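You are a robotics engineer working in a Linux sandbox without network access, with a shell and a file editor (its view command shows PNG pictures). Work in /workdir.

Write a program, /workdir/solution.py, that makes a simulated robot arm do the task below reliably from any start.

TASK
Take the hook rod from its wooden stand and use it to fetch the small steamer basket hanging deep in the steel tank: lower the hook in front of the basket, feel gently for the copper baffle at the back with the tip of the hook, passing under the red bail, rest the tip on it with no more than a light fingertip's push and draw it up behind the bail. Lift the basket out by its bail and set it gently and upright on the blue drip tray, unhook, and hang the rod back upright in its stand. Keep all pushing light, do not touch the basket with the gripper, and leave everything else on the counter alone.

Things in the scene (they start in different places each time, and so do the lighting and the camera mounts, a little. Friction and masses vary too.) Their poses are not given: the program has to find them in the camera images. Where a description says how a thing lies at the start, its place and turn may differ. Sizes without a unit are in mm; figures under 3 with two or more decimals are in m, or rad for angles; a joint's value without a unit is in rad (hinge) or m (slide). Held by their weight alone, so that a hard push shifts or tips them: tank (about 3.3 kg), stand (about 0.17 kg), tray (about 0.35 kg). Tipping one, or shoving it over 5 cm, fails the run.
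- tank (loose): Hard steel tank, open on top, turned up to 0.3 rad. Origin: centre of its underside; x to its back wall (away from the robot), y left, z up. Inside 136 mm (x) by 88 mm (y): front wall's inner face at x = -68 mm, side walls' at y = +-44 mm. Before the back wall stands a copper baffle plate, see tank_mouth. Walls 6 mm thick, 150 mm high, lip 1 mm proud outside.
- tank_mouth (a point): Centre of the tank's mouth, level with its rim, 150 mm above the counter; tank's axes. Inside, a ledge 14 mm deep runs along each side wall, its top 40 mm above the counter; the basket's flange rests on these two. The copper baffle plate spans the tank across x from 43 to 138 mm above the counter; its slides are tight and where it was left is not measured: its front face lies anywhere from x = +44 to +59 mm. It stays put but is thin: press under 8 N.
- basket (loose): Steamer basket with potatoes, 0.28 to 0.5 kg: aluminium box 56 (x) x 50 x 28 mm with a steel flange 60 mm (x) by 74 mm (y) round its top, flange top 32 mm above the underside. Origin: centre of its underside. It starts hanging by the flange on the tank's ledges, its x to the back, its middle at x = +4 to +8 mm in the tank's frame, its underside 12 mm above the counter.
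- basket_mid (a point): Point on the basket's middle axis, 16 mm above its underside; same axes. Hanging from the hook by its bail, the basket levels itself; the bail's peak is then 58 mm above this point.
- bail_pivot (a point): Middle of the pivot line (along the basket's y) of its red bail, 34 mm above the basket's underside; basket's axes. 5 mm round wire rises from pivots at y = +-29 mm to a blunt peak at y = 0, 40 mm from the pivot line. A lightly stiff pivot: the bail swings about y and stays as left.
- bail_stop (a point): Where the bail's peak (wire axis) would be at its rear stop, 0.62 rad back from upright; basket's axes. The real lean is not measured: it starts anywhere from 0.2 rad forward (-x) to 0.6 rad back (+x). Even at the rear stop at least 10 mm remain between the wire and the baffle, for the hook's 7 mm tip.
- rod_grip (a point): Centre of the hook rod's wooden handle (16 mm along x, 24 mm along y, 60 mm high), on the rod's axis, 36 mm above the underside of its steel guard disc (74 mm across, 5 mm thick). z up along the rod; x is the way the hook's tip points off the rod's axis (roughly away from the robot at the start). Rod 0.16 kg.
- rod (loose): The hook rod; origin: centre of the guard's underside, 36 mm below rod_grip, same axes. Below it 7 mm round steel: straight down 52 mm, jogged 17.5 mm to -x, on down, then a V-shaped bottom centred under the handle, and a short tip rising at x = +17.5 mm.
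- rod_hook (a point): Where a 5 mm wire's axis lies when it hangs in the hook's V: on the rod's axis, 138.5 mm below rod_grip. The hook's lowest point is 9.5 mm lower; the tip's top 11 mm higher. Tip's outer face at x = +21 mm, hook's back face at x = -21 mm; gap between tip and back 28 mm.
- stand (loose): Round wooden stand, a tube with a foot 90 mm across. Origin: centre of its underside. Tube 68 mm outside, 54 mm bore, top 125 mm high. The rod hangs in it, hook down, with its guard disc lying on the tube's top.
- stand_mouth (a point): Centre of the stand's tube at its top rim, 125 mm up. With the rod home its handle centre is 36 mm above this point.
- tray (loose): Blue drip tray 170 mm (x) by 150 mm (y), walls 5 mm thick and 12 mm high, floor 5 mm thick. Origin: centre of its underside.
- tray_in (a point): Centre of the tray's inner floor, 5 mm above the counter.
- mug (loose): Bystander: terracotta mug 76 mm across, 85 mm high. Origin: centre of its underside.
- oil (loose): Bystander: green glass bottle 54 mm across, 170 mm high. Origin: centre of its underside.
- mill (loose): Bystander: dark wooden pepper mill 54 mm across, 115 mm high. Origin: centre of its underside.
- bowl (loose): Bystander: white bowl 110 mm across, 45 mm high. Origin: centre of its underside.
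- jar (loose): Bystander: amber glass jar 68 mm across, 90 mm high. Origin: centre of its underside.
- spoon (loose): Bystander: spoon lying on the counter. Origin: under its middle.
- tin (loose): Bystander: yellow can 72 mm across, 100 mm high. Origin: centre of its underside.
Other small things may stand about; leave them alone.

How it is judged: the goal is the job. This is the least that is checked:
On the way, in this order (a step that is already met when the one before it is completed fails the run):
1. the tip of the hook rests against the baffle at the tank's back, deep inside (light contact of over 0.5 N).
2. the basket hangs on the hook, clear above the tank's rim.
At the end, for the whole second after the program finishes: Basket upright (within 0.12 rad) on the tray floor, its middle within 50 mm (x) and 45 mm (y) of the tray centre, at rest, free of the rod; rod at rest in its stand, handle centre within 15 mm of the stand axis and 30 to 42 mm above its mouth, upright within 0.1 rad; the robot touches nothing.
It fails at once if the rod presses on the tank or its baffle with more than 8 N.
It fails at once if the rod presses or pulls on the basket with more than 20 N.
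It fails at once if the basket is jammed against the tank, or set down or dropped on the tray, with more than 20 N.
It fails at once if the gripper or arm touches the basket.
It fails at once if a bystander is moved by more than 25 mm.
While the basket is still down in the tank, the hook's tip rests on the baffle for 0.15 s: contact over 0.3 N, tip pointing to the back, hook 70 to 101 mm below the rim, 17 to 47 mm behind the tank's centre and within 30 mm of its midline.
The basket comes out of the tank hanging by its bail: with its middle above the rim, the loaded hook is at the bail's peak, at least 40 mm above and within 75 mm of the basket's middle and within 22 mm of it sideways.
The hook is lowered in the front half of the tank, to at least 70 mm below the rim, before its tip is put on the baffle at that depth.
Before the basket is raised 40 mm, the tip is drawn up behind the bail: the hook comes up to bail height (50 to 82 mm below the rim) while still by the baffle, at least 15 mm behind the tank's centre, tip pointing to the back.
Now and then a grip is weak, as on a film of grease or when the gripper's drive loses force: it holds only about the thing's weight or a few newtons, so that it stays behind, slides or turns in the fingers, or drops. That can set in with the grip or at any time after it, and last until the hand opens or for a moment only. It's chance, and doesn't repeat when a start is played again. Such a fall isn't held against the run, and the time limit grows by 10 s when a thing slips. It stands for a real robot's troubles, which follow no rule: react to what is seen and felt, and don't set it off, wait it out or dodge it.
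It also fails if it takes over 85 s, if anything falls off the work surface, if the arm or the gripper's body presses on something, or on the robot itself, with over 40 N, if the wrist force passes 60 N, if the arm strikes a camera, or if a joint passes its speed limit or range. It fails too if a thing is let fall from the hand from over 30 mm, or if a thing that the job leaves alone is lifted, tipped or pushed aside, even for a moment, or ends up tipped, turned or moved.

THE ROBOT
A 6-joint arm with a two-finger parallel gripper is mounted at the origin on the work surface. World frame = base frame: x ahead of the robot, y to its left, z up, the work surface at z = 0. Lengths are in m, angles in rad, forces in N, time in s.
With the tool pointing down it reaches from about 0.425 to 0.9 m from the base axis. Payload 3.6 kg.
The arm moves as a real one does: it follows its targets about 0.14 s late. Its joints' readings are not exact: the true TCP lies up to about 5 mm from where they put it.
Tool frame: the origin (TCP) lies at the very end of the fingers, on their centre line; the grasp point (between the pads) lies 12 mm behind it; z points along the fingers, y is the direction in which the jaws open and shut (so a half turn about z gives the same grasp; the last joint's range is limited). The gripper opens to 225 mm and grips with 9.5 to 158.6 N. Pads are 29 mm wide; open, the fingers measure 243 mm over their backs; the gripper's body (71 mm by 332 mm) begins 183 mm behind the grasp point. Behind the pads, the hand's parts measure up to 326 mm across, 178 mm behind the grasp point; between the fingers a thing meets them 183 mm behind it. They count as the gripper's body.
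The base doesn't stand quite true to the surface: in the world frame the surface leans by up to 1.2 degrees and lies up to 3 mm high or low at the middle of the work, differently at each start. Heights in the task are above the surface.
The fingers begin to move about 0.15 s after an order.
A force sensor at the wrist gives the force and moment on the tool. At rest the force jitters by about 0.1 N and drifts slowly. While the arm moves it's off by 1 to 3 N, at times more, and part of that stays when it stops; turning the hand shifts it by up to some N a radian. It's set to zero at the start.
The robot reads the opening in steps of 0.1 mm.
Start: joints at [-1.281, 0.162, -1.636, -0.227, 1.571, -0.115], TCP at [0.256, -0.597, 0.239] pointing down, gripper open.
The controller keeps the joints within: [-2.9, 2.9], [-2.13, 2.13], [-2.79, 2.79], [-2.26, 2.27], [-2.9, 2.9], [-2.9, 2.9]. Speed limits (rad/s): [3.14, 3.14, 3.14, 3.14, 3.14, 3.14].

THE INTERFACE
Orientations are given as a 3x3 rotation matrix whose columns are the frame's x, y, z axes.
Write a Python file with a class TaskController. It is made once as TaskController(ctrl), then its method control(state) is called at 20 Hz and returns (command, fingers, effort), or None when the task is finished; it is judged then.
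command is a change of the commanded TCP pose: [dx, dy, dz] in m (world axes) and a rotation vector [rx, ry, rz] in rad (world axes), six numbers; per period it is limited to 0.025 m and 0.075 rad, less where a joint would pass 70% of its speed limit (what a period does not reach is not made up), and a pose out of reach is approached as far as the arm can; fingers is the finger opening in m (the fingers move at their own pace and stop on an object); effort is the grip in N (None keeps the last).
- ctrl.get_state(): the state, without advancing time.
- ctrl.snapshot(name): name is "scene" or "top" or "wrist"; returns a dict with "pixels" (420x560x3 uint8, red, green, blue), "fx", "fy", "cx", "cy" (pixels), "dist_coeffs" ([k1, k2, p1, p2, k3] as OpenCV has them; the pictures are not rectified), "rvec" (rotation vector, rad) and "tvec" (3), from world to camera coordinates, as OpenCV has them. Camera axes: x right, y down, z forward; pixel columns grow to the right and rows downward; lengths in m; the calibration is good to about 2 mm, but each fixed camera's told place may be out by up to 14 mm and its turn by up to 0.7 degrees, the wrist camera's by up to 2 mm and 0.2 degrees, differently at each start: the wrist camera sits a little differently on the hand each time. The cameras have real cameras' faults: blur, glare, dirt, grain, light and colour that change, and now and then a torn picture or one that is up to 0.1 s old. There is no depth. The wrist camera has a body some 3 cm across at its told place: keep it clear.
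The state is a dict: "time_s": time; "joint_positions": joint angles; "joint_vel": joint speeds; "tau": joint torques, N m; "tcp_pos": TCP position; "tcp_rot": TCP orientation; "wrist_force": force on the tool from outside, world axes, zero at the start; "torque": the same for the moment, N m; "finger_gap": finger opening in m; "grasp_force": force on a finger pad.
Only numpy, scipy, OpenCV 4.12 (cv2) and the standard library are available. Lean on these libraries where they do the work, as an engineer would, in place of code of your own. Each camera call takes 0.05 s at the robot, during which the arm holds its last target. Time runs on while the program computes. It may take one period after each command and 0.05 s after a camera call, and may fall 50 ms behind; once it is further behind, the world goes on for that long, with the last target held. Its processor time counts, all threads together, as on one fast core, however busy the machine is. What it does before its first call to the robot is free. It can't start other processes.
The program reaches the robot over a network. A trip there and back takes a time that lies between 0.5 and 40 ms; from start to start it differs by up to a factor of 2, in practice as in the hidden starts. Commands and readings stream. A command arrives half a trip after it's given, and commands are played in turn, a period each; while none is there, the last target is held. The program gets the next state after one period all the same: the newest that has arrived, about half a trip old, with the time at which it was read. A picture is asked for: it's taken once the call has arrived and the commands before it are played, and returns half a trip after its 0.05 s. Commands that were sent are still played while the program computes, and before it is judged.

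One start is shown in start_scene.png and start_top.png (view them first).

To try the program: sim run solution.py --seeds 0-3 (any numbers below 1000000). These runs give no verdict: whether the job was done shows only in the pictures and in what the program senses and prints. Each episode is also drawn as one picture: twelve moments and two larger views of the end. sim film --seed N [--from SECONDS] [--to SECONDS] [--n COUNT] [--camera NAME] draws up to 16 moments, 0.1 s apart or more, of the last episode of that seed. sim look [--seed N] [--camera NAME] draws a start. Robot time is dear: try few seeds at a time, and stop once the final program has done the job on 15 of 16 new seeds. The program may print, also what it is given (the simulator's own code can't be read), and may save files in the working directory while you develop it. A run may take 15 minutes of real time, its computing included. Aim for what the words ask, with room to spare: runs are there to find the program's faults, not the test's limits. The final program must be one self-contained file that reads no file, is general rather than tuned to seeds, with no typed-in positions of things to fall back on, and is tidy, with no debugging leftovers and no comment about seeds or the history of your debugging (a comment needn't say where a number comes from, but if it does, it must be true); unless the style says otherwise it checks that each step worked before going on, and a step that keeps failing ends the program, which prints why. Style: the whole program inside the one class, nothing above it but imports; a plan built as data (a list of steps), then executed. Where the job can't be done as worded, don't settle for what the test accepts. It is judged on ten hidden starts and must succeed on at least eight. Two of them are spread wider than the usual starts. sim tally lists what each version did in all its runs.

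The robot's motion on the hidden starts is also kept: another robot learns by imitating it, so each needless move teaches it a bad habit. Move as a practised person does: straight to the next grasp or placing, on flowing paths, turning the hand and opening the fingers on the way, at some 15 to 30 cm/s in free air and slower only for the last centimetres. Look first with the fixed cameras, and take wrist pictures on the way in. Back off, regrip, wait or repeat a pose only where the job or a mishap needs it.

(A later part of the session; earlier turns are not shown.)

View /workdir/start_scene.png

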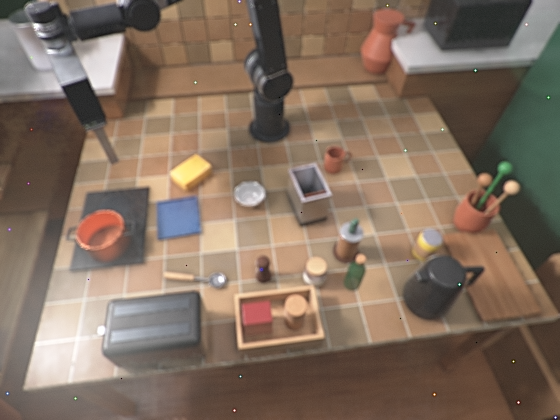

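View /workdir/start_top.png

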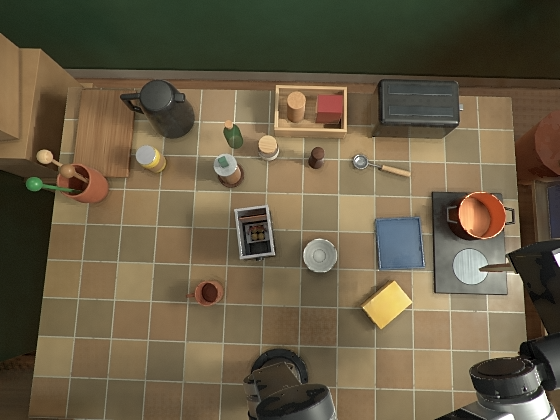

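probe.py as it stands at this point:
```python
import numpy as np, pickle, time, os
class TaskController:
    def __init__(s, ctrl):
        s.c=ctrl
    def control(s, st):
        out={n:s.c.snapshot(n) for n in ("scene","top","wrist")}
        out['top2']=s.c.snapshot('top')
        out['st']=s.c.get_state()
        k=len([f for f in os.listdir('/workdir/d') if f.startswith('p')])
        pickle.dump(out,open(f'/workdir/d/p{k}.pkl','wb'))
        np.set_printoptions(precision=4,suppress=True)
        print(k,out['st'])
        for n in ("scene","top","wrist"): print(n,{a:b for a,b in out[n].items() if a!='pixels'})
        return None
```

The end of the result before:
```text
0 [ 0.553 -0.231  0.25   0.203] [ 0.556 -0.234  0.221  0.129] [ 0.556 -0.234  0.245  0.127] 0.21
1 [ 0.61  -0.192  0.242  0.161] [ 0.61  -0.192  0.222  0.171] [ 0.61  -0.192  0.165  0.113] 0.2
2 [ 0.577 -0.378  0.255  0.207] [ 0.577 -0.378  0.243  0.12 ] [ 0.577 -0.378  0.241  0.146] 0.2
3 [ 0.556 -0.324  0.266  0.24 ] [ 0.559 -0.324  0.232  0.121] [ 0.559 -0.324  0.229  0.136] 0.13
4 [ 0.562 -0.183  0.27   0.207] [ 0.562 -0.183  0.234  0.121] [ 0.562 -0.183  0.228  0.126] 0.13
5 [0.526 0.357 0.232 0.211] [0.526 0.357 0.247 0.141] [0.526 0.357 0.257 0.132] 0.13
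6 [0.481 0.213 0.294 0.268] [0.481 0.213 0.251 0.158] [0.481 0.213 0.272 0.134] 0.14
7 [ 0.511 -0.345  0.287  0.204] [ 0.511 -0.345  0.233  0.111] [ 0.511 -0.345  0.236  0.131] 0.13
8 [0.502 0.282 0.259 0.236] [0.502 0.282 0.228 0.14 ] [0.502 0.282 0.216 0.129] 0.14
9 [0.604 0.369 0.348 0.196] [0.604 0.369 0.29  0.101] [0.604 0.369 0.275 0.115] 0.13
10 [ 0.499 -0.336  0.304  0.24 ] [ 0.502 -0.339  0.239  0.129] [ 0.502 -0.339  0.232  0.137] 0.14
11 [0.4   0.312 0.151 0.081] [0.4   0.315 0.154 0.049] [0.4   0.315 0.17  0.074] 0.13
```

```bash
cd /workdir; cat > solution.py <<'E'
import cv2
import numpy as np
from scipy.ndimage import map_coordinates
from scipy.optimize import least_squares
from scipy.spatial.transform import Rotation


class TaskController:
    DT = 0.05
    FLIP = np.diag([1.0, -1.0, -1.0])
    RIM = 0.150
    STAND_TOP = 0.125
    HOOK = 0.1025
    GRIP_HEIGHT = 0.016
    OPEN = 0.07
    EFFORT = 90.0
    FAST = 0.28

    class Setback(Exception):
        pass

    def __init__(self, ctrl):
        self.ctrl = ctrl
        self.plan = [self.survey, self.reach_rod, self.grip_rod, self.carry_to_tank, self.lower_hook,
                     self.feel_baffle, self.draw_up, self.lift_basket, self.set_down, self.unhook, self.hang_rod, self.let_go]
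        self.strokes = []
        self.history = []
        self.fingers = self.OPEN
        self.q = None
        self.grip = self.pose((0, 0, -self.GRIP_HEIGHT))
        self.steps = self.execute()

    def control(self, state):
        self.state = state
        self.history.append(np.r_[state["wrist_force"], state["torque"]])
        if self.q is None:
            self.q = self.coords(self.hand())
        if next(self.steps, "done") == "done":
            return None
        before = self.q.copy()
        self.advance()
        turn = Rotation.from_euler("xyz", self.q[3:]) * Rotation.from_euler("xyz", before[3:]).inv()
        return np.r_[self.q[:3] - before[:3], turn.as_rotvec()], self.fingers, self.EFFORT

    def execute(self):
        for step in self.plan:
            self.note(step.__name__)
            yield from step()

    def note(self, *a):
        pass

    # ---- poses
    @staticmethod
    def pose(xyz, angles=(0, 0, 0)):
        m = np.eye(4)
        m[:3, :3] = Rotation.from_euler("xyz", angles).as_matrix()
        m[:3, 3] = xyz
        return m

    @staticmethod
    def coords(m):
        return np.r_[m[:3, 3], Rotation.from_matrix(m[:3, :3]).as_euler("xyz")]

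    @staticmethod
    def place(m, points):
        return np.asarray(points) @ m[:3, :3].T + m[:3, 3]

    def hand(self):
        m = np.eye(4)
        m[:3, :3] = np.asarray(self.state["tcp_rot"]) @ self.FLIP
        m[:3, 3] = self.state["tcp_pos"]
        return m

    def hook_at(self, frame, x, y, z):
        return self.coords(frame @ self.pose((x, y, z + self.HOOK)) @ np.linalg.inv(self.grip))

    def hook_in(self, frame):
        return self.place(np.linalg.inv(frame) @ self.hand() @ self.grip, (0, 0, -self.HOOK))

    # ---- motion
    def stroke(self, delta, speed=FAST, accel=0.6):
        delta = np.r_[delta, np.zeros(6 - len(delta))]
        length = max(np.linalg.norm(delta[:3]), 0.3 * np.linalg.norm(delta[3:]), 1e-6)
        ramp = max(min(speed / accel, np.sqrt(length / accel)), 0.15)
        total = max(length / speed, ramp) + ramp
        t = (np.arange(np.ceil(total / self.DT)) + 0.5)
        t *= total / len(t)
        profile = np.sin(np.pi / 2 * np.minimum(np.minimum(t, total - t) / ramp, 1)) ** 2
        self.strokes.append(list(np.outer(profile / profile.sum(), delta)))

    def goal(self):
        return self.q + sum(sum(s) for s in self.strokes)

    def glide(self, goal, speed=FAST, accel=0.6):
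        self.stroke(goal - self.goal(), speed, accel)

    def advance(self):
        self.q = self.q + sum(s.pop(0) for s in self.strokes)
        self.strokes = [s for s in self.strokes if s]

    def until_left(self, seconds=0.0):
        while max(map(len, self.strokes), default=0) * self.DT > seconds + 1e-9:
            yield

    def wait(self, seconds):
        for _ in range(round(seconds / self.DT)):
            yield

    def settle(self, tolerance=0.002):
        yield from self.until_left()
        for _ in range(12):
            if np.linalg.norm(self.state["tcp_pos"] - self.q[:3]) < tolerance:
                break
            yield

    def wrench(self, count=1):
        return np.mean(self.history[-count:], axis=0)

    # ---- vision
    def picture(self, name):
        pic = dict(self.ctrl.snapshot(name))
        pic["R"] = cv2.Rodrigues(np.asarray(pic["rvec"], float))[0]
        pic["eye"] = -pic["R"].T @ pic["tvec"]
        pic["log"] = cv2.log(cv2.GaussianBlur(pic["pixels"].astype(np.float32), (0, 0), 0.7) + 20)
        return pic

    @staticmethod
    def project(pic, points):
        c = points @ pic["R"].T + pic["tvec"]
        x, y = c[..., 0] / c[..., 2], c[..., 1] / c[..., 2]
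        k1, k2, p1, p2, k3 = pic["dist_coeffs"]
        r = x * x + y * y
        g = 1 + r * (k1 + r * (k2 + r * k3))
        return np.stack([pic["fx"] * (x * g + 2 * p1 * x * y + p2 * (r + 2 * x * x)) + pic["cx"],
                         pic["fy"] * (y * g + p1 * (r + 2 * y * y) + 2 * p2 * x * y) + pic["cy"]], -1)

    def survey(self):
        top, scene = self.picture("top"), self.picture("scene")
        res = 0.003
        X, Y = np.meshgrid(np.arange(0.28, 0.95, res), np.arange(-0.6, 0.6, res), indexing="ij")
        U, V = np.meshgrid(*[np.arange(-40, 41) * res] * 2, indexing="ij")

        def plan_view(pic, weights, z):
            uv = self.project(pic, np.stack([X, Y, np.full_like(X, z)], -1)).astype(np.float32)
            return cv2.remap(pic["log"] @ np.float32(weights), uv, None, cv2.INTER_LINEAR, borderMode=cv2.BORDER_REPLICATE)

        def band(distance, low, high, mask=1):
            k = mask * (np.clip(0.5 + (high - distance) / res, 0, 1) - np.clip(0.5 + (low - distance) / res, 0, 1))
            return k / k.sum()

        def match(view, kernel):
            m = np.flatnonzero(np.abs(kernel).sum(0) + np.abs(kernel).sum(1))
            m = min(m[0], len(U) - 1 - m[-1])
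            return cv2.filter2D(view, -1, np.float32(kernel[m:len(U) - m, m:len(U) - m]))

        def best(score):
            i = np.unravel_index(score.argmax(), score.shape)
            return score[i], X[i], Y[i]

        def box(hx, hy, a):
            return np.maximum(abs(U * np.cos(a) + V * np.sin(a)) - hx, abs(V * np.cos(a) - U * np.sin(a)) - hy)

        r = np.hypot(U, V)
        grey, blue, green = (1 / 3, 1 / 3, 1 / 3), (-1, 0, 1), (-1, 1, 0)
        view = plan_view(top, grey, self.RIM)
        found = []
        for a in np.arange(-0.5, 0.51, 0.1):
            d = box(0.068, 0.044, a)
            found.append(best(match(view, band(d, 0, 0.007) - band(d, -0.014, -0.002) / 2 - band(d, 0.009, 0.015) / 2)) + (a,))
        s1, x, y, a = max(found)
        self.tank = self.pose((x, y, 0), (0, 0, a))
        s2, x, y = best(match(plan_view(top, blue, 0.008), band(r, -1, 0.085) - band(r, 0.105, 0.12)))
        self.tray = self.pose((x, y, 0))
        view = plan_view(top, blue, 0.13)
        sectors = [np.cos(np.arctan2(V, U) - k * np.pi / 4) > np.cos(np.pi / 8) for k in range(8)]
        disc = np.sort([match(view, band(r, 0.025, 0.035, m) - band(r, 0.039, 0.049, m)) for m in sectors], 0)[1]
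        handle = match(plan_view(top, green, 0.18), band(r, -1, 0.01) - band(r, 0.02, 0.03))
        vote = match(plan_view(scene, green, 0.175), band(r, -1, 0.012) - band(r, 0.03, 0.045))
        vote = cv2.dilate(vote, cv2.getStructuringElement(cv2.MORPH_ELLIPSE, (25, 25)))
        s3, x, y = best(np.cbrt(disc.clip(0) * handle.clip(0) * vote.clip(0.05)))
        self.rod = self.pose((x, y, self.STAND_TOP))
        self.note('survey', s1, s2, s3, self.coords(self.tank), self.coords(self.tray), self.coords(self.rod))
        yield

    # edge models: rows of point (3), direction across the edge (3), polarity
    @staticmethod
    def line(a, b, across, count, polarity=0):
        t = np.linspace(0.1, 0.9, count)[:, None]
        return np.c_[np.array(a) * (1 - t) + np.array(b) * t, np.tile(np.subtract(b, a), (count, 1)), np.full(count, polarity)]

    def rectangle(self, hx, hy, z, count, polarity=0, x=0.0):
        c = [(x + hx, -hy, z), (x + hx, hy, z), (x - hx, hy, z), (x - hx, -hy, z)]
        return np.vstack([self.line(c[i], c[(i + 1) % 4], None, count, polarity) for i in range(4)])

    @staticmethod
    def circle(radius, z, count, polarity=0):
        a = np.arange(count) * 2 * np.pi / count
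        c, s, o = np.cos(a), np.sin(a), np.zeros(count)
        return np.c_[radius * c, radius * s, o + z, -s, c, o, o + polarity]

    def tank_edges(self, eye):
        return np.vstack([self.rectangle(0.068, 0.044, self.RIM, 20, -1), self.rectangle(0.075, 0.051, self.RIM, 20, 1)])

    def tray_edges(self, eye):
        return self.rectangle(0.085, 0.075, 0.010, 16)

    def rod_edges(self, eye):
        disc = self.circle(0.037, 0.005, 64)
        facing = np.einsum("ij,ij->i", eye[:2] - disc[:, :2], disc[:, :2]) > 0
        disc[facing, 2] = 0.002
        parts = [disc, self.rectangle(0.008, 0.012, 0.066, 7)]
        for sx in (-1, 1):
            for sy in (-1, 1):
                if (sx * eye[0] > 0.008) != (sy * eye[1] > 0.012):
                    parts.append(self.line((sx * 0.0075, sy * 0.0115, 0.006), (sx * 0.0075, sy * 0.0115, 0.066), None, 8))
        return np.vstack(parts)

    def blind_spots(self, pic, with_rod):
        mask = np.zeros(pic["pixels"].shape[:2], np.uint8)
        mask[325:] = 1
        hand, half = self.hand(), self.state["finger_gap"] / 2
        hand[:3, 3] = pic["eye"] - hand[:3, :3] @ (0.0966, 0.0082, 0.2938)
        hulls = [self.place(hand, [(x, s * y, z) for x in (-0.018, 0.018) for z, w in ((-0.002, 0.009), (0.15, 0.022))
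                                   for y in (half - 0.002, half + w)]) for s in (-1, 1)]
        if with_rod:
            hulls.append(self.place(hand @ self.grip, self.circle(0.041, 0.003, 16)[:, :3]))
        for hull in hulls:
            cv2.fillConvexPoly(mask, cv2.convexHull(self.project(pic, hull).round().astype(np.int32)), 1)
        return mask

    def outline(self, pic, model, pose, mask):
        edges = model(self.place(np.linalg.inv(pose), pic["eye"]))
        uv = self.project(pic, self.place(pose, edges[:, :3]))
        along = self.project(pic, self.place(pose, edges[:, :3] + 1e-3 * edges[:, 3:6])) - uv
        normal = np.c_[along[:, 1], -along[:, 0]] / np.linalg.norm(along, axis=1)[:, None]
        h, w = mask.shape
        col, row = uv.round().astype(int).T
        seen = (col > 2) & (col < w - 3) & (row > 2) & (row < h - 3) & (mask[row.clip(0, h - 1), col.clip(0, w - 1)] == 0)
        return edges[seen], uv[seen], normal[seen]

    @staticmethod
    def contrast(step, polarity):
        return np.linalg.norm(step, axis=-1) * (step.sum(-1) * polarity >= 0)

    def search(self, pic, model, pose, mask, reach, turns=(0,)):
        """Slide and turn the outline over the picture; return the pose on the strongest edges."""
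        gx = cv2.Sobel(pic["log"], -1, 1, 0, scale=0.125)
        gy = cv2.Sobel(pic["log"], -1, 0, 1, scale=0.125)
        best = (-1, pose)
        for turn in turns:
            trial = pose @ self.pose((0, 0, 0), (0, 0, turn))
            edges, uv, normal = self.outline(pic, model, trial, mask)
            if len(uv) < 20:
                continue
            centre = self.place(trial, edges[:, :3].mean(0))
            scale = (self.project(pic, centre + np.eye(3)[:2] * 1e-3) - self.project(pic, centre)).T * 1e3
            size = (2 * int(reach * np.linalg.norm(scale[:, 0])) + 1,) * 2
            score = 0
            for (u, v), n, sign in zip(uv[::2], normal[::2], edges[::2, 6]):
                step = n[0] * cv2.getRectSubPix(gx, size, (u, v)) + n[1] * cv2.getRectSubPix(gy, size, (u, v))
                score = score + np.sqrt(self.contrast(step, sign))
            row, col = np.unravel_index(score.argmax(), score.shape)
            shift = np.linalg.solve(scale, np.array([col, row]) - size[0] // 2)
            best = max(best, (score.max() / len(uv), self.pose((*shift, 0)) @ trial), key=lambda b: b[0])
        return best[1]
E
cat > t.py <<'E'
import cv2,numpy as np
a=np.zeros((50,50,3),np.float32)
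try: print(cv2.getRectSubPix(a,(5,5),(3.,3.)).shape)
except Exception as e: print(e)
E
python3 t.py
```

```text
(5, 5, 3)
```

```bash
cd /workdir; cat >> solution.py <<'E'

    def fit(self, pic, model, pose, mask, sigma, prior=None):
        """Pull the outline on to the nearest edges; return the pose and the share of it that matches."""
        prior = pose if prior is None else prior
        x = self.coords(np.linalg.inv(prior) @ pose)
        for width in (4.0, 2.5, 1.5):
            edges, uv, normal = self.outline(pic, model, prior @ self.pose(x[:3], x[3:]), mask)
            if len(uv) < 20:
                return pose, 0.0
            offsets = np.arange(-width - 0.5, width + 0.51, 0.25)
            at = uv[:, None] + offsets[:, None] * normal[:, None]
            values = np.stack([map_coordinates(pic["lin"][..., c], (at[..., 1], at[..., 0]), order=1, mode="nearest") for c in range(3)], -1)
            strength = self.contrast(values[:, :-4] - values[:, 4:], edges[:, 6:7])
            offsets = offsets[2:-2]
            peak = (strength * np.exp(-0.5 * (offsets / width) ** 2)).argmax(1)
            near = strength ** 3 * (abs(offsets - offsets[peak][:, None]) <= 1.0) + 1e-9
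            shift = near @ offsets / near.sum(1)
            top = strength[np.arange(len(uv)), peak]
            weight = np.minimum(top / 15, 1) * ((peak > 0) & (peak < len(offsets) - 1))
            target = uv + shift[:, None] * normal

            def miss(x):
                points = self.place(prior @ self.pose(x[:3], x[3:]), edges[:, :3])
                return ((self.project(pic, points) - target) * normal).sum(1)

            def residual(x):
                return np.r_[weight * np.arctan(miss(x) / (0.3 * width)) * 0.6 * width, x / sigma]

            x = least_squares(residual, x, x_scale=(0.001,) * 3 + (0.02,) * 3, method="lm", ftol=1e-3, max_nfev=50).x
        self.last_fit = uv, target, weight
        return prior @ self.pose(x[:3], x[3:]), np.mean((abs(miss(x)) < 0.8) & (weight > 0.3))

    def see_rod(self, pic, reach):
        mask = self.blind_spots(pic, False)
        pose = self.search(pic, self.rod_edges, self.rod, mask, reach)
        pose = self.search(pic, self.rod_edges, pose, mask, 0.002, np.arange(-0.7, 0.71, 0.1))
        return self.fit(pic, self.rod_edges, pose, mask, (0.02, 0.02, 0.006, 0.012, 0.012, 0.3))

    def see_grip(self, pic):
        mask = self.blind_spots(pic, False)
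        hand = self.hand()
        hand[:3, 3] = pic["eye"] - hand[:3, :3] @ (0.0966, 0.0082, 0.2938)
        pose, share = self.fit(pic, self.rod_edges, hand @ self.grip, mask, (0.003, 0.003, 0.003, 0.005, 0.02, 0.01))
        return np.linalg.inv(hand) @ pose, share

    def see_tank(self, pic, reach):
        mask = self.blind_spots(pic, True)
        pose = self.search(pic, self.tank_edges, self.tank, mask, reach)
        pose = self.search(pic, self.tank_edges, pose, mask, 0.003, np.arange(-0.09, 0.1, 0.03))
        return self.fit(pic, self.tank_edges, pose, mask, (0.02, 0.02, 0.01, 0.012, 0.012, 0.3))

    # ---- steps
    def level(self, m):
        c = self.coords(m)
        return self.pose(c[:3], (0, 0, c[5]))

    def reach_rod(self):
        self.glide(self.coords(self.rod @ self.pose((0, 0, 0.115))))
        yield from self.until_left()
        for reach in (0.035, 0.01):
            self.rod, share = self.see_rod(self.picture("wrist"), reach)
            self.note('rod', self.coords(self.rod), share)
            self.glide(self.coords(self.level(self.rod) @ self.pose((0, 0, 0.115 if reach > 0.02 else 0.016))), 0.15)
            yield from self.settle()
        self.rod, share = self.see_rod(self.picture("wrist"), 0.005)
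        self.note('rod', self.coords(self.rod), share)

    def grip_rod(self):
        self.fingers = 0.0
        yield from self.wait(1.2)
        self.home = self.q.copy()
        self.note('pred grip', self.coords(np.linalg.inv(self.hand()) @ self.rod))
        self.grip, share = self.see_grip(self.picture("wrist"))
        self.note('grip', self.coords(self.grip), share, self.state['finger_gap'])

    def carry_to_tank(self):
        self.stroke((0, 0, 0.165))
        yield from self.until_left(0.3)
        self.glide(self.hook_at(self.tank, -0.036, 0, 0.185))
        yield from self.until_left()
        for reach in (0.035, 0.01):
            pic = self.picture("wrist")
            self.tank, share = self.see_tank(pic, reach)
            self.note('tank', self.coords(self.tank), share)
            self.grip, share = self.see_grip(pic)
            self.note('grip', self.coords(self.grip), share)
            self.glide(self.hook_at(self.tank, -0.036, 0, 0.185))
            yield from self.settle()

    def lower_hook(self):
        self.glide(self.hook_at(self.tank, -0.036, 0, 0.0595), 0.12)
        yield from self.settle()
        pic = self.picture("wrist")
        self.tank, share = self.see_tank(pic, 0.004)
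        self.note('tank', self.coords(self.tank), share)
        grip, share = self.see_grip(pic)
        self.note('grip', self.coords(grip), share)

    def feel_baffle(self):
        self.glide(self.hook_at(self.tank, 0.015, 0, 0.0595), 0.05)
        yield from self.settle()
        zero = self.wrench(2)
        self.stroke(self.tank[:3, 0] * 0.03, 0.006)
        while self.strokes and (self.wrench() - zero)[:3] @ self.tank[:3, 0] > -1.5:
            yield
        self.strokes = []
        self.note('touch', self.hook_in(self.tank))
        yield from self.wait(0.6)
        self.picture("wrist")

    def draw_up(self):
        self.stroke(self.tank[:3, 2] * 0.018, 0.025)
        yield from self.until_left()
        self.glide(self.hook_at(self.tank, 0.006, 0, 0.083), 0.04)
        yield from self.until_left()

    def lift_basket(self):
        self.glide(self.hook_at(self.tank, 0.006, 0, 0.1), 0.03)
        yield from self.until_left(0.1)
        self.glide(self.hook_at(self.tank, 0.006, 0, 0.255), 0.15)
        yield from self.until_left()
        self.picture("wrist"), self.picture("scene")

    def set_down(self):
        self.tray[:3, :3] = self.tank[:3, :3]
        self.glide(self.hook_at(self.tray, 0, 0, 0.255), 0.2, 0.4)
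        yield from self.until_left()
        self.picture("wrist")
        self.glide(self.hook_at(self.tray, 0, 0, 0.1), 0.15, 0.4)
        yield from self.until_left(0.1)
        self.glide(self.hook_at(self.tray, 0, 0, 0.06), 0.03)
        yield from self.until_left()
        self.picture("wrist")

    def unhook(self):
        self.glide(self.hook_at(self.tray, -0.04, 0, 0.06), 0.08)
        yield from self.until_left()
        self.glide(self.hook_at(self.tray, -0.04, 0, 0.2))
        yield from self.until_left()

    def hang_rod(self):
        self.glide(self.home + (0, 0, 0.16, 0, 0, 0))
        yield from self.until_left()
        self.picture("wrist")
        self.glide(self.home + (0, 0, 0.002, 0, 0, 0), 0.1)
        yield from self.settle()

    def let_go(self):
        self.fingers = self.OPEN
        yield from self.wait(0.6)
        self.stroke((0, 0, 0.09))
        yield from self.settle()
        self.picture("wrist")
E
sed -i 's/        pic\["log"\] = cv2.log(cv2.GaussianBlur(pic\["pixels"\].astype(np.float32), (0, 0), 0.7) + 20)/        pic["lin"] = cv2.GaussianBlur(pic["pixels"].astype(np.float32), (0, 0), 0.7)\n        pic["log"] = cv2.log(pic["lin"] + 20)/' solution.py
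cat > hooks.py <<'E'

import pickle, os, time, traceback
np.set_printoptions(precision=4, suppress=True, linewidth=170)
Base = TaskController
class TaskController(Base):
    def __init__(s, ctrl):
        super().__init__(ctrl); s.L=[]; s.P=[]; s.N=[]
    def note(s,*a):
        s.N.append((s.state['time_s'],a)); print('%.2f'%s.state['time_s'],*[round(x,4) if isinstance(x,float) else x for x in a])
    def picture(s,name):
        p=super().picture(name)
        s.P.append(dict(name=name,pic={k:v for k,v in p.items() if k not in('log','lin')},state=s.state,attrs={k:np.copy(v) for k,v in vars(s).items() if isinstance(v,np.ndarray)}))
        return p
    def control(s,st):
        try: r=super().control(st)
        except Exception: traceback.print_exc(file=__import__('sys').stdout); r=None
        s.L.append((st,s.q.copy(),s.hook_in(s.tank) if getattr(s,'tank',None) is not None else np.zeros(3)))
        if r is None:
            k=len([f for f in os.listdir('/workdir/d') if f.startswith('r')])
            pickle.dump((s.L,s.P,s.N),open(f'/workdir/d/r{k}.pkl','wb')); print('saved',k)
        return r
E
cat > off.py <<'E'
import pickle,cv2,numpy as np,time
from solution import TaskController as TC
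np.set_printoptions(precision=4,suppress=True,linewidth=170)
class Fake:
    def snapshot(s,n): return s.p
def mk():
    f=Fake(); c=TC(f); c.note=lambda *a:None; return c
def load(c,p,st):
    c.ctrl.p=p; c.state=st; return c.picture('wrist')
def draw(c,pic,model,pose,mask,S=5,W=400):
    e,uv,n=c.outline(pic,model,pose,mask)
    if len(uv)==0: return np.zeros((W,W,3),np.uint8)
    ce=(uv.max(0)+uv.min(0))/2; S=W/((uv.max(0)-uv.min(0)).max()+24)
    M=np.array([[S,0,W/2-S*ce[0]],[0,S,W/2-S*ce[1]]])
    im=cv2.warpAffine(pic['pixels'],M,(W,W),flags=cv2.INTER_CUBIC)
    for p in uv: cv2.circle(im,tuple(((S*(p-ce)+W/2)*16).astype(int)),20,(255,0,255),-1,cv2.LINE_AA,4)
    return im
def sheet(ims,n=4,f='v.png'):
    ims=ims+[np.zeros_like(ims[0])]*(-len(ims)%n)
    cv2.imwrite(f,np.vstack([np.hstack(ims[j:j+n]) for j in range(0,len(ims),n)])[...,::-1])
E
cat > t.py <<'E'
from off import *
log,pics=pickle.load(open('d/w0.pkl','rb'))
c=mk(); ims=[]
for i,(n,p,st) in enumerate(pics[1:]):
    pic=load(c,p,st); c.rod=c.pose((.556,-.234,.125)); c.tank=c.pose((.544,.003,0),(0,0,-.3))
    t=time.process_time();r,s=c.see_rod(pic,.035); t1=time.process_time(); k,s2=c.see_tank(pic,.035)
    print(i,c.coords(r),round(s,2),c.coords(k),round(s2,2),round(t1-t,3),round(time.process_time()-t1,3))
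    if i in(0,3,5,6,9,10): ims+=[draw(c,pic,c.rod_edges,r,c.blind_spots(pic,False)),draw(c,pic,c.tank_edges,k,c.blind_spots(pic,True))]
sheet(ims)
E
python3 t.py
```

View /workdir/v.png

```text
0 [ 0.5524 -0.2313  0.125   0.     -0.     -0.2   ] 0.73 [ 0.544  0.003  0.     0.     0.    -0.3  ] 0.0 0.046 0.009
1 [ 0.5525 -0.2334  0.125   0.      0.     -0.2   ] 0.85 [ 0.5369  0.0052  0.     -0.      0.     -0.3   ] 0.0 0.043 0.061
2 [ 0.5524 -0.2338  0.125  -0.      0.     -0.3   ] 0.88 [ 0.5367  0.0043 -0.      0.      0.     -0.3   ] 0.06 0.064 0.059
3 [ 0.5523 -0.2328  0.125   0.      0.     -0.3   ] 0.7 [ 0.5378  0.005  -0.      0.      0.     -0.3   ] 0.02 0.069 0.059
4 [ 0.5523 -0.234   0.125   0.      0.     -0.3   ] 0.83 [ 0.5378  0.0049  0.     -0.      0.     -0.3   ] 0.0 0.072 0.062
5 [ 0.5528 -0.234   0.125  -0.      0.     -0.3   ] 0.81 [ 0.5377  0.0049 -0.      0.      0.     -0.3   ] 0.01 0.076 0.076
6 [ 0.5515 -0.2338  0.125  -0.      0.     -0.3   ] 0.71 [ 0.5372  0.0043 -0.      0.      0.     -0.3   ] 0.0 0.077 0.072
7 [ 0.5515 -0.2334  0.125   0.      0.     -0.4   ] 0.63 [ 0.5399  0.0116 -0.      0.      0.     -0.27  ] 0.14 0.078 0.063
8 [ 0.5526 -0.2334  0.125   0.     -0.     -0.3   ] 0.71 [ 0.5377  0.0037 -0.      0.      0.     -0.3   ] 0.0 0.06 0.068
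9 [ 0.5526 -0.2334  0.125   0.     -0.     -0.3   ] 0.73 [ 0.5377  0.0037 -0.      0.      0.     -0.3   ] 0.0 0.064 0.059
10 [ 0.5522 -0.2344  0.125   0.     -0.     -0.3   ] 0.53 [ 0.5383  0.0038 -0.      0.     -0.     -0.3   ] 0.0 0.076 0.054
11 [ 0.552  -0.2343  0.125   0.      0.     -0.3   ] 0.56 [ 0.5379  0.0039 -0.      0.      0.     -0.3   ] 0.0 0.074 0.061
```

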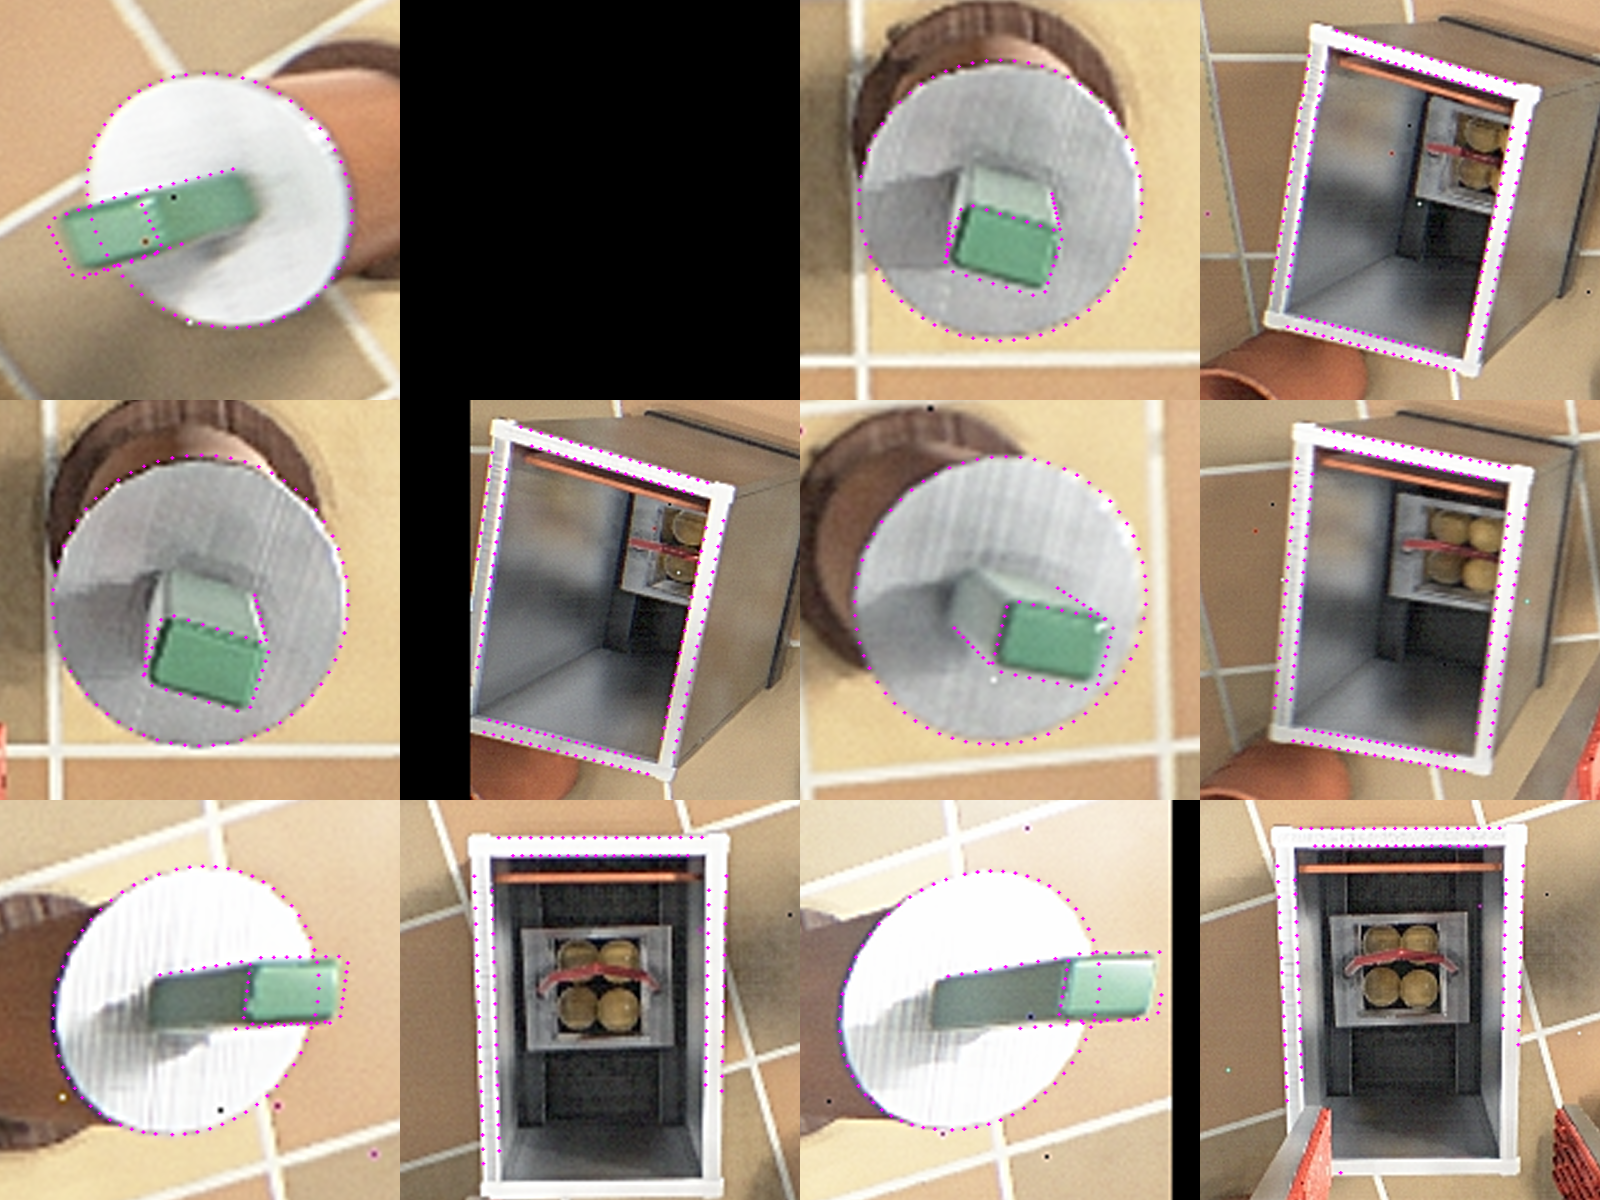

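```bash
cd /workdir; python3 - <<'E'
s=open('solution.py').read()
s=s.replace("values[:, :-4] - values[:, 4:]","values[:, 4:] - values[:, :-4]")
s=s.replace("import least_squares","import approx_fprime, least_squares")
a=s.index("            def residual(x):"); b=s.index("        self.last_fit")
s=s[:a]+'''            start, slope = miss(x), approx_fprime(x, miss, 1e-6) * sigma

            def residual(u):
                return np.r_[weight * np.arctan((start + slope @ u) / (0.3 * width)) * 0.6 * width, x / sigma + u]

            x = x + least_squares(residual, np.zeros(6), method="lm", ftol=1e-4).x * sigma
'''+s[b:]
s=s.replace("self.rectangle(0.008, 0.012, 0.066, 7)","self.rectangle(0.0077, 0.0117, 0.065, 7)").replace("0.0115, 0.066)","0.0115, 0.065)")
open('solution.py','w').write(s)
E
python3 t.py
```

View /workdir/v.png

```text
0 [ 0.5533 -0.2281  0.1182  0.0061  0.002  -0.2846] 0.85 [ 0.544  0.003  0.     0.     0.    -0.3  ] 0.0 0.075 0.014
1 [ 0.5521 -0.2331  0.1241  0.0003  0.0032 -0.2726] 0.85 [ 0.5372  0.0034  0.0016  0.0017  0.0011 -0.2886] 0.79 0.059 0.062
2 [ 0.5519 -0.2335  0.1238  0.0021  0.0051 -0.2596] 0.93 [ 0.5391  0.005   0.0033  0.0168 -0.0037 -0.2948] 0.72 0.062 0.062
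3 [ 0.5521 -0.2328  0.1222  0.0056  0.0058 -0.2554] 0.85 [ 0.5375  0.0036  0.002  -0.0016  0.0024 -0.2936] 0.79 0.056 0.05
4 [ 0.5514 -0.2338  0.122   0.0032  0.0071 -0.2649] 0.89 [ 0.5384  0.0046  0.0029  0.0122  0.     -0.2966] 0.83 0.059 0.064
5 [ 0.5514 -0.2339  0.1224  0.0022  0.0093 -0.2758] 0.91 [ 0.5355  0.0043  0.001  -0.001   0.0127 -0.2845] 0.84 0.072 0.069
6 [ 0.5511 -0.2343  0.1199 -0.002   0.005  -0.2911] 0.9 [ 0.5413  0.0048  0.0045  0.0201 -0.0163 -0.2937] 0.73 0.075 0.072
7 [ 0.5516 -0.2353  0.1193  0.0203 -0.0052 -0.2781] 0.86 [ 0.5398  0.0102  0.0094  0.0013 -0.0018 -0.2924] 0.49 0.073 0.067
8 [ 0.5516 -0.2379  0.1147  0.0031 -0.0101 -0.2765] 0.9 [ 0.5377  0.0041  0.0026 -0.0002 -0.001  -0.2928] 0.94 0.038 0.06
9 [ 0.5517 -0.238   0.1146  0.0025 -0.0076 -0.2728] 0.91 [ 0.5383  0.004   0.0022  0.0002 -0.0025 -0.298 ] 0.96 0.049 0.052
10 [ 0.5516 -0.2389  0.1161  0.0064 -0.0096 -0.2793] 0.84 [ 0.5382  0.0038  0.0028  0.0001 -0.0013 -0.2955] 0.9 0.075 0.051
11 [ 0.5506 -0.2389  0.1153  0.0067 -0.0059 -0.3046] 0.79 [ 0.5386  0.0037  0.0028 -0.0001 -0.0032 -0.2936] 0.93 0.068 0.059
```

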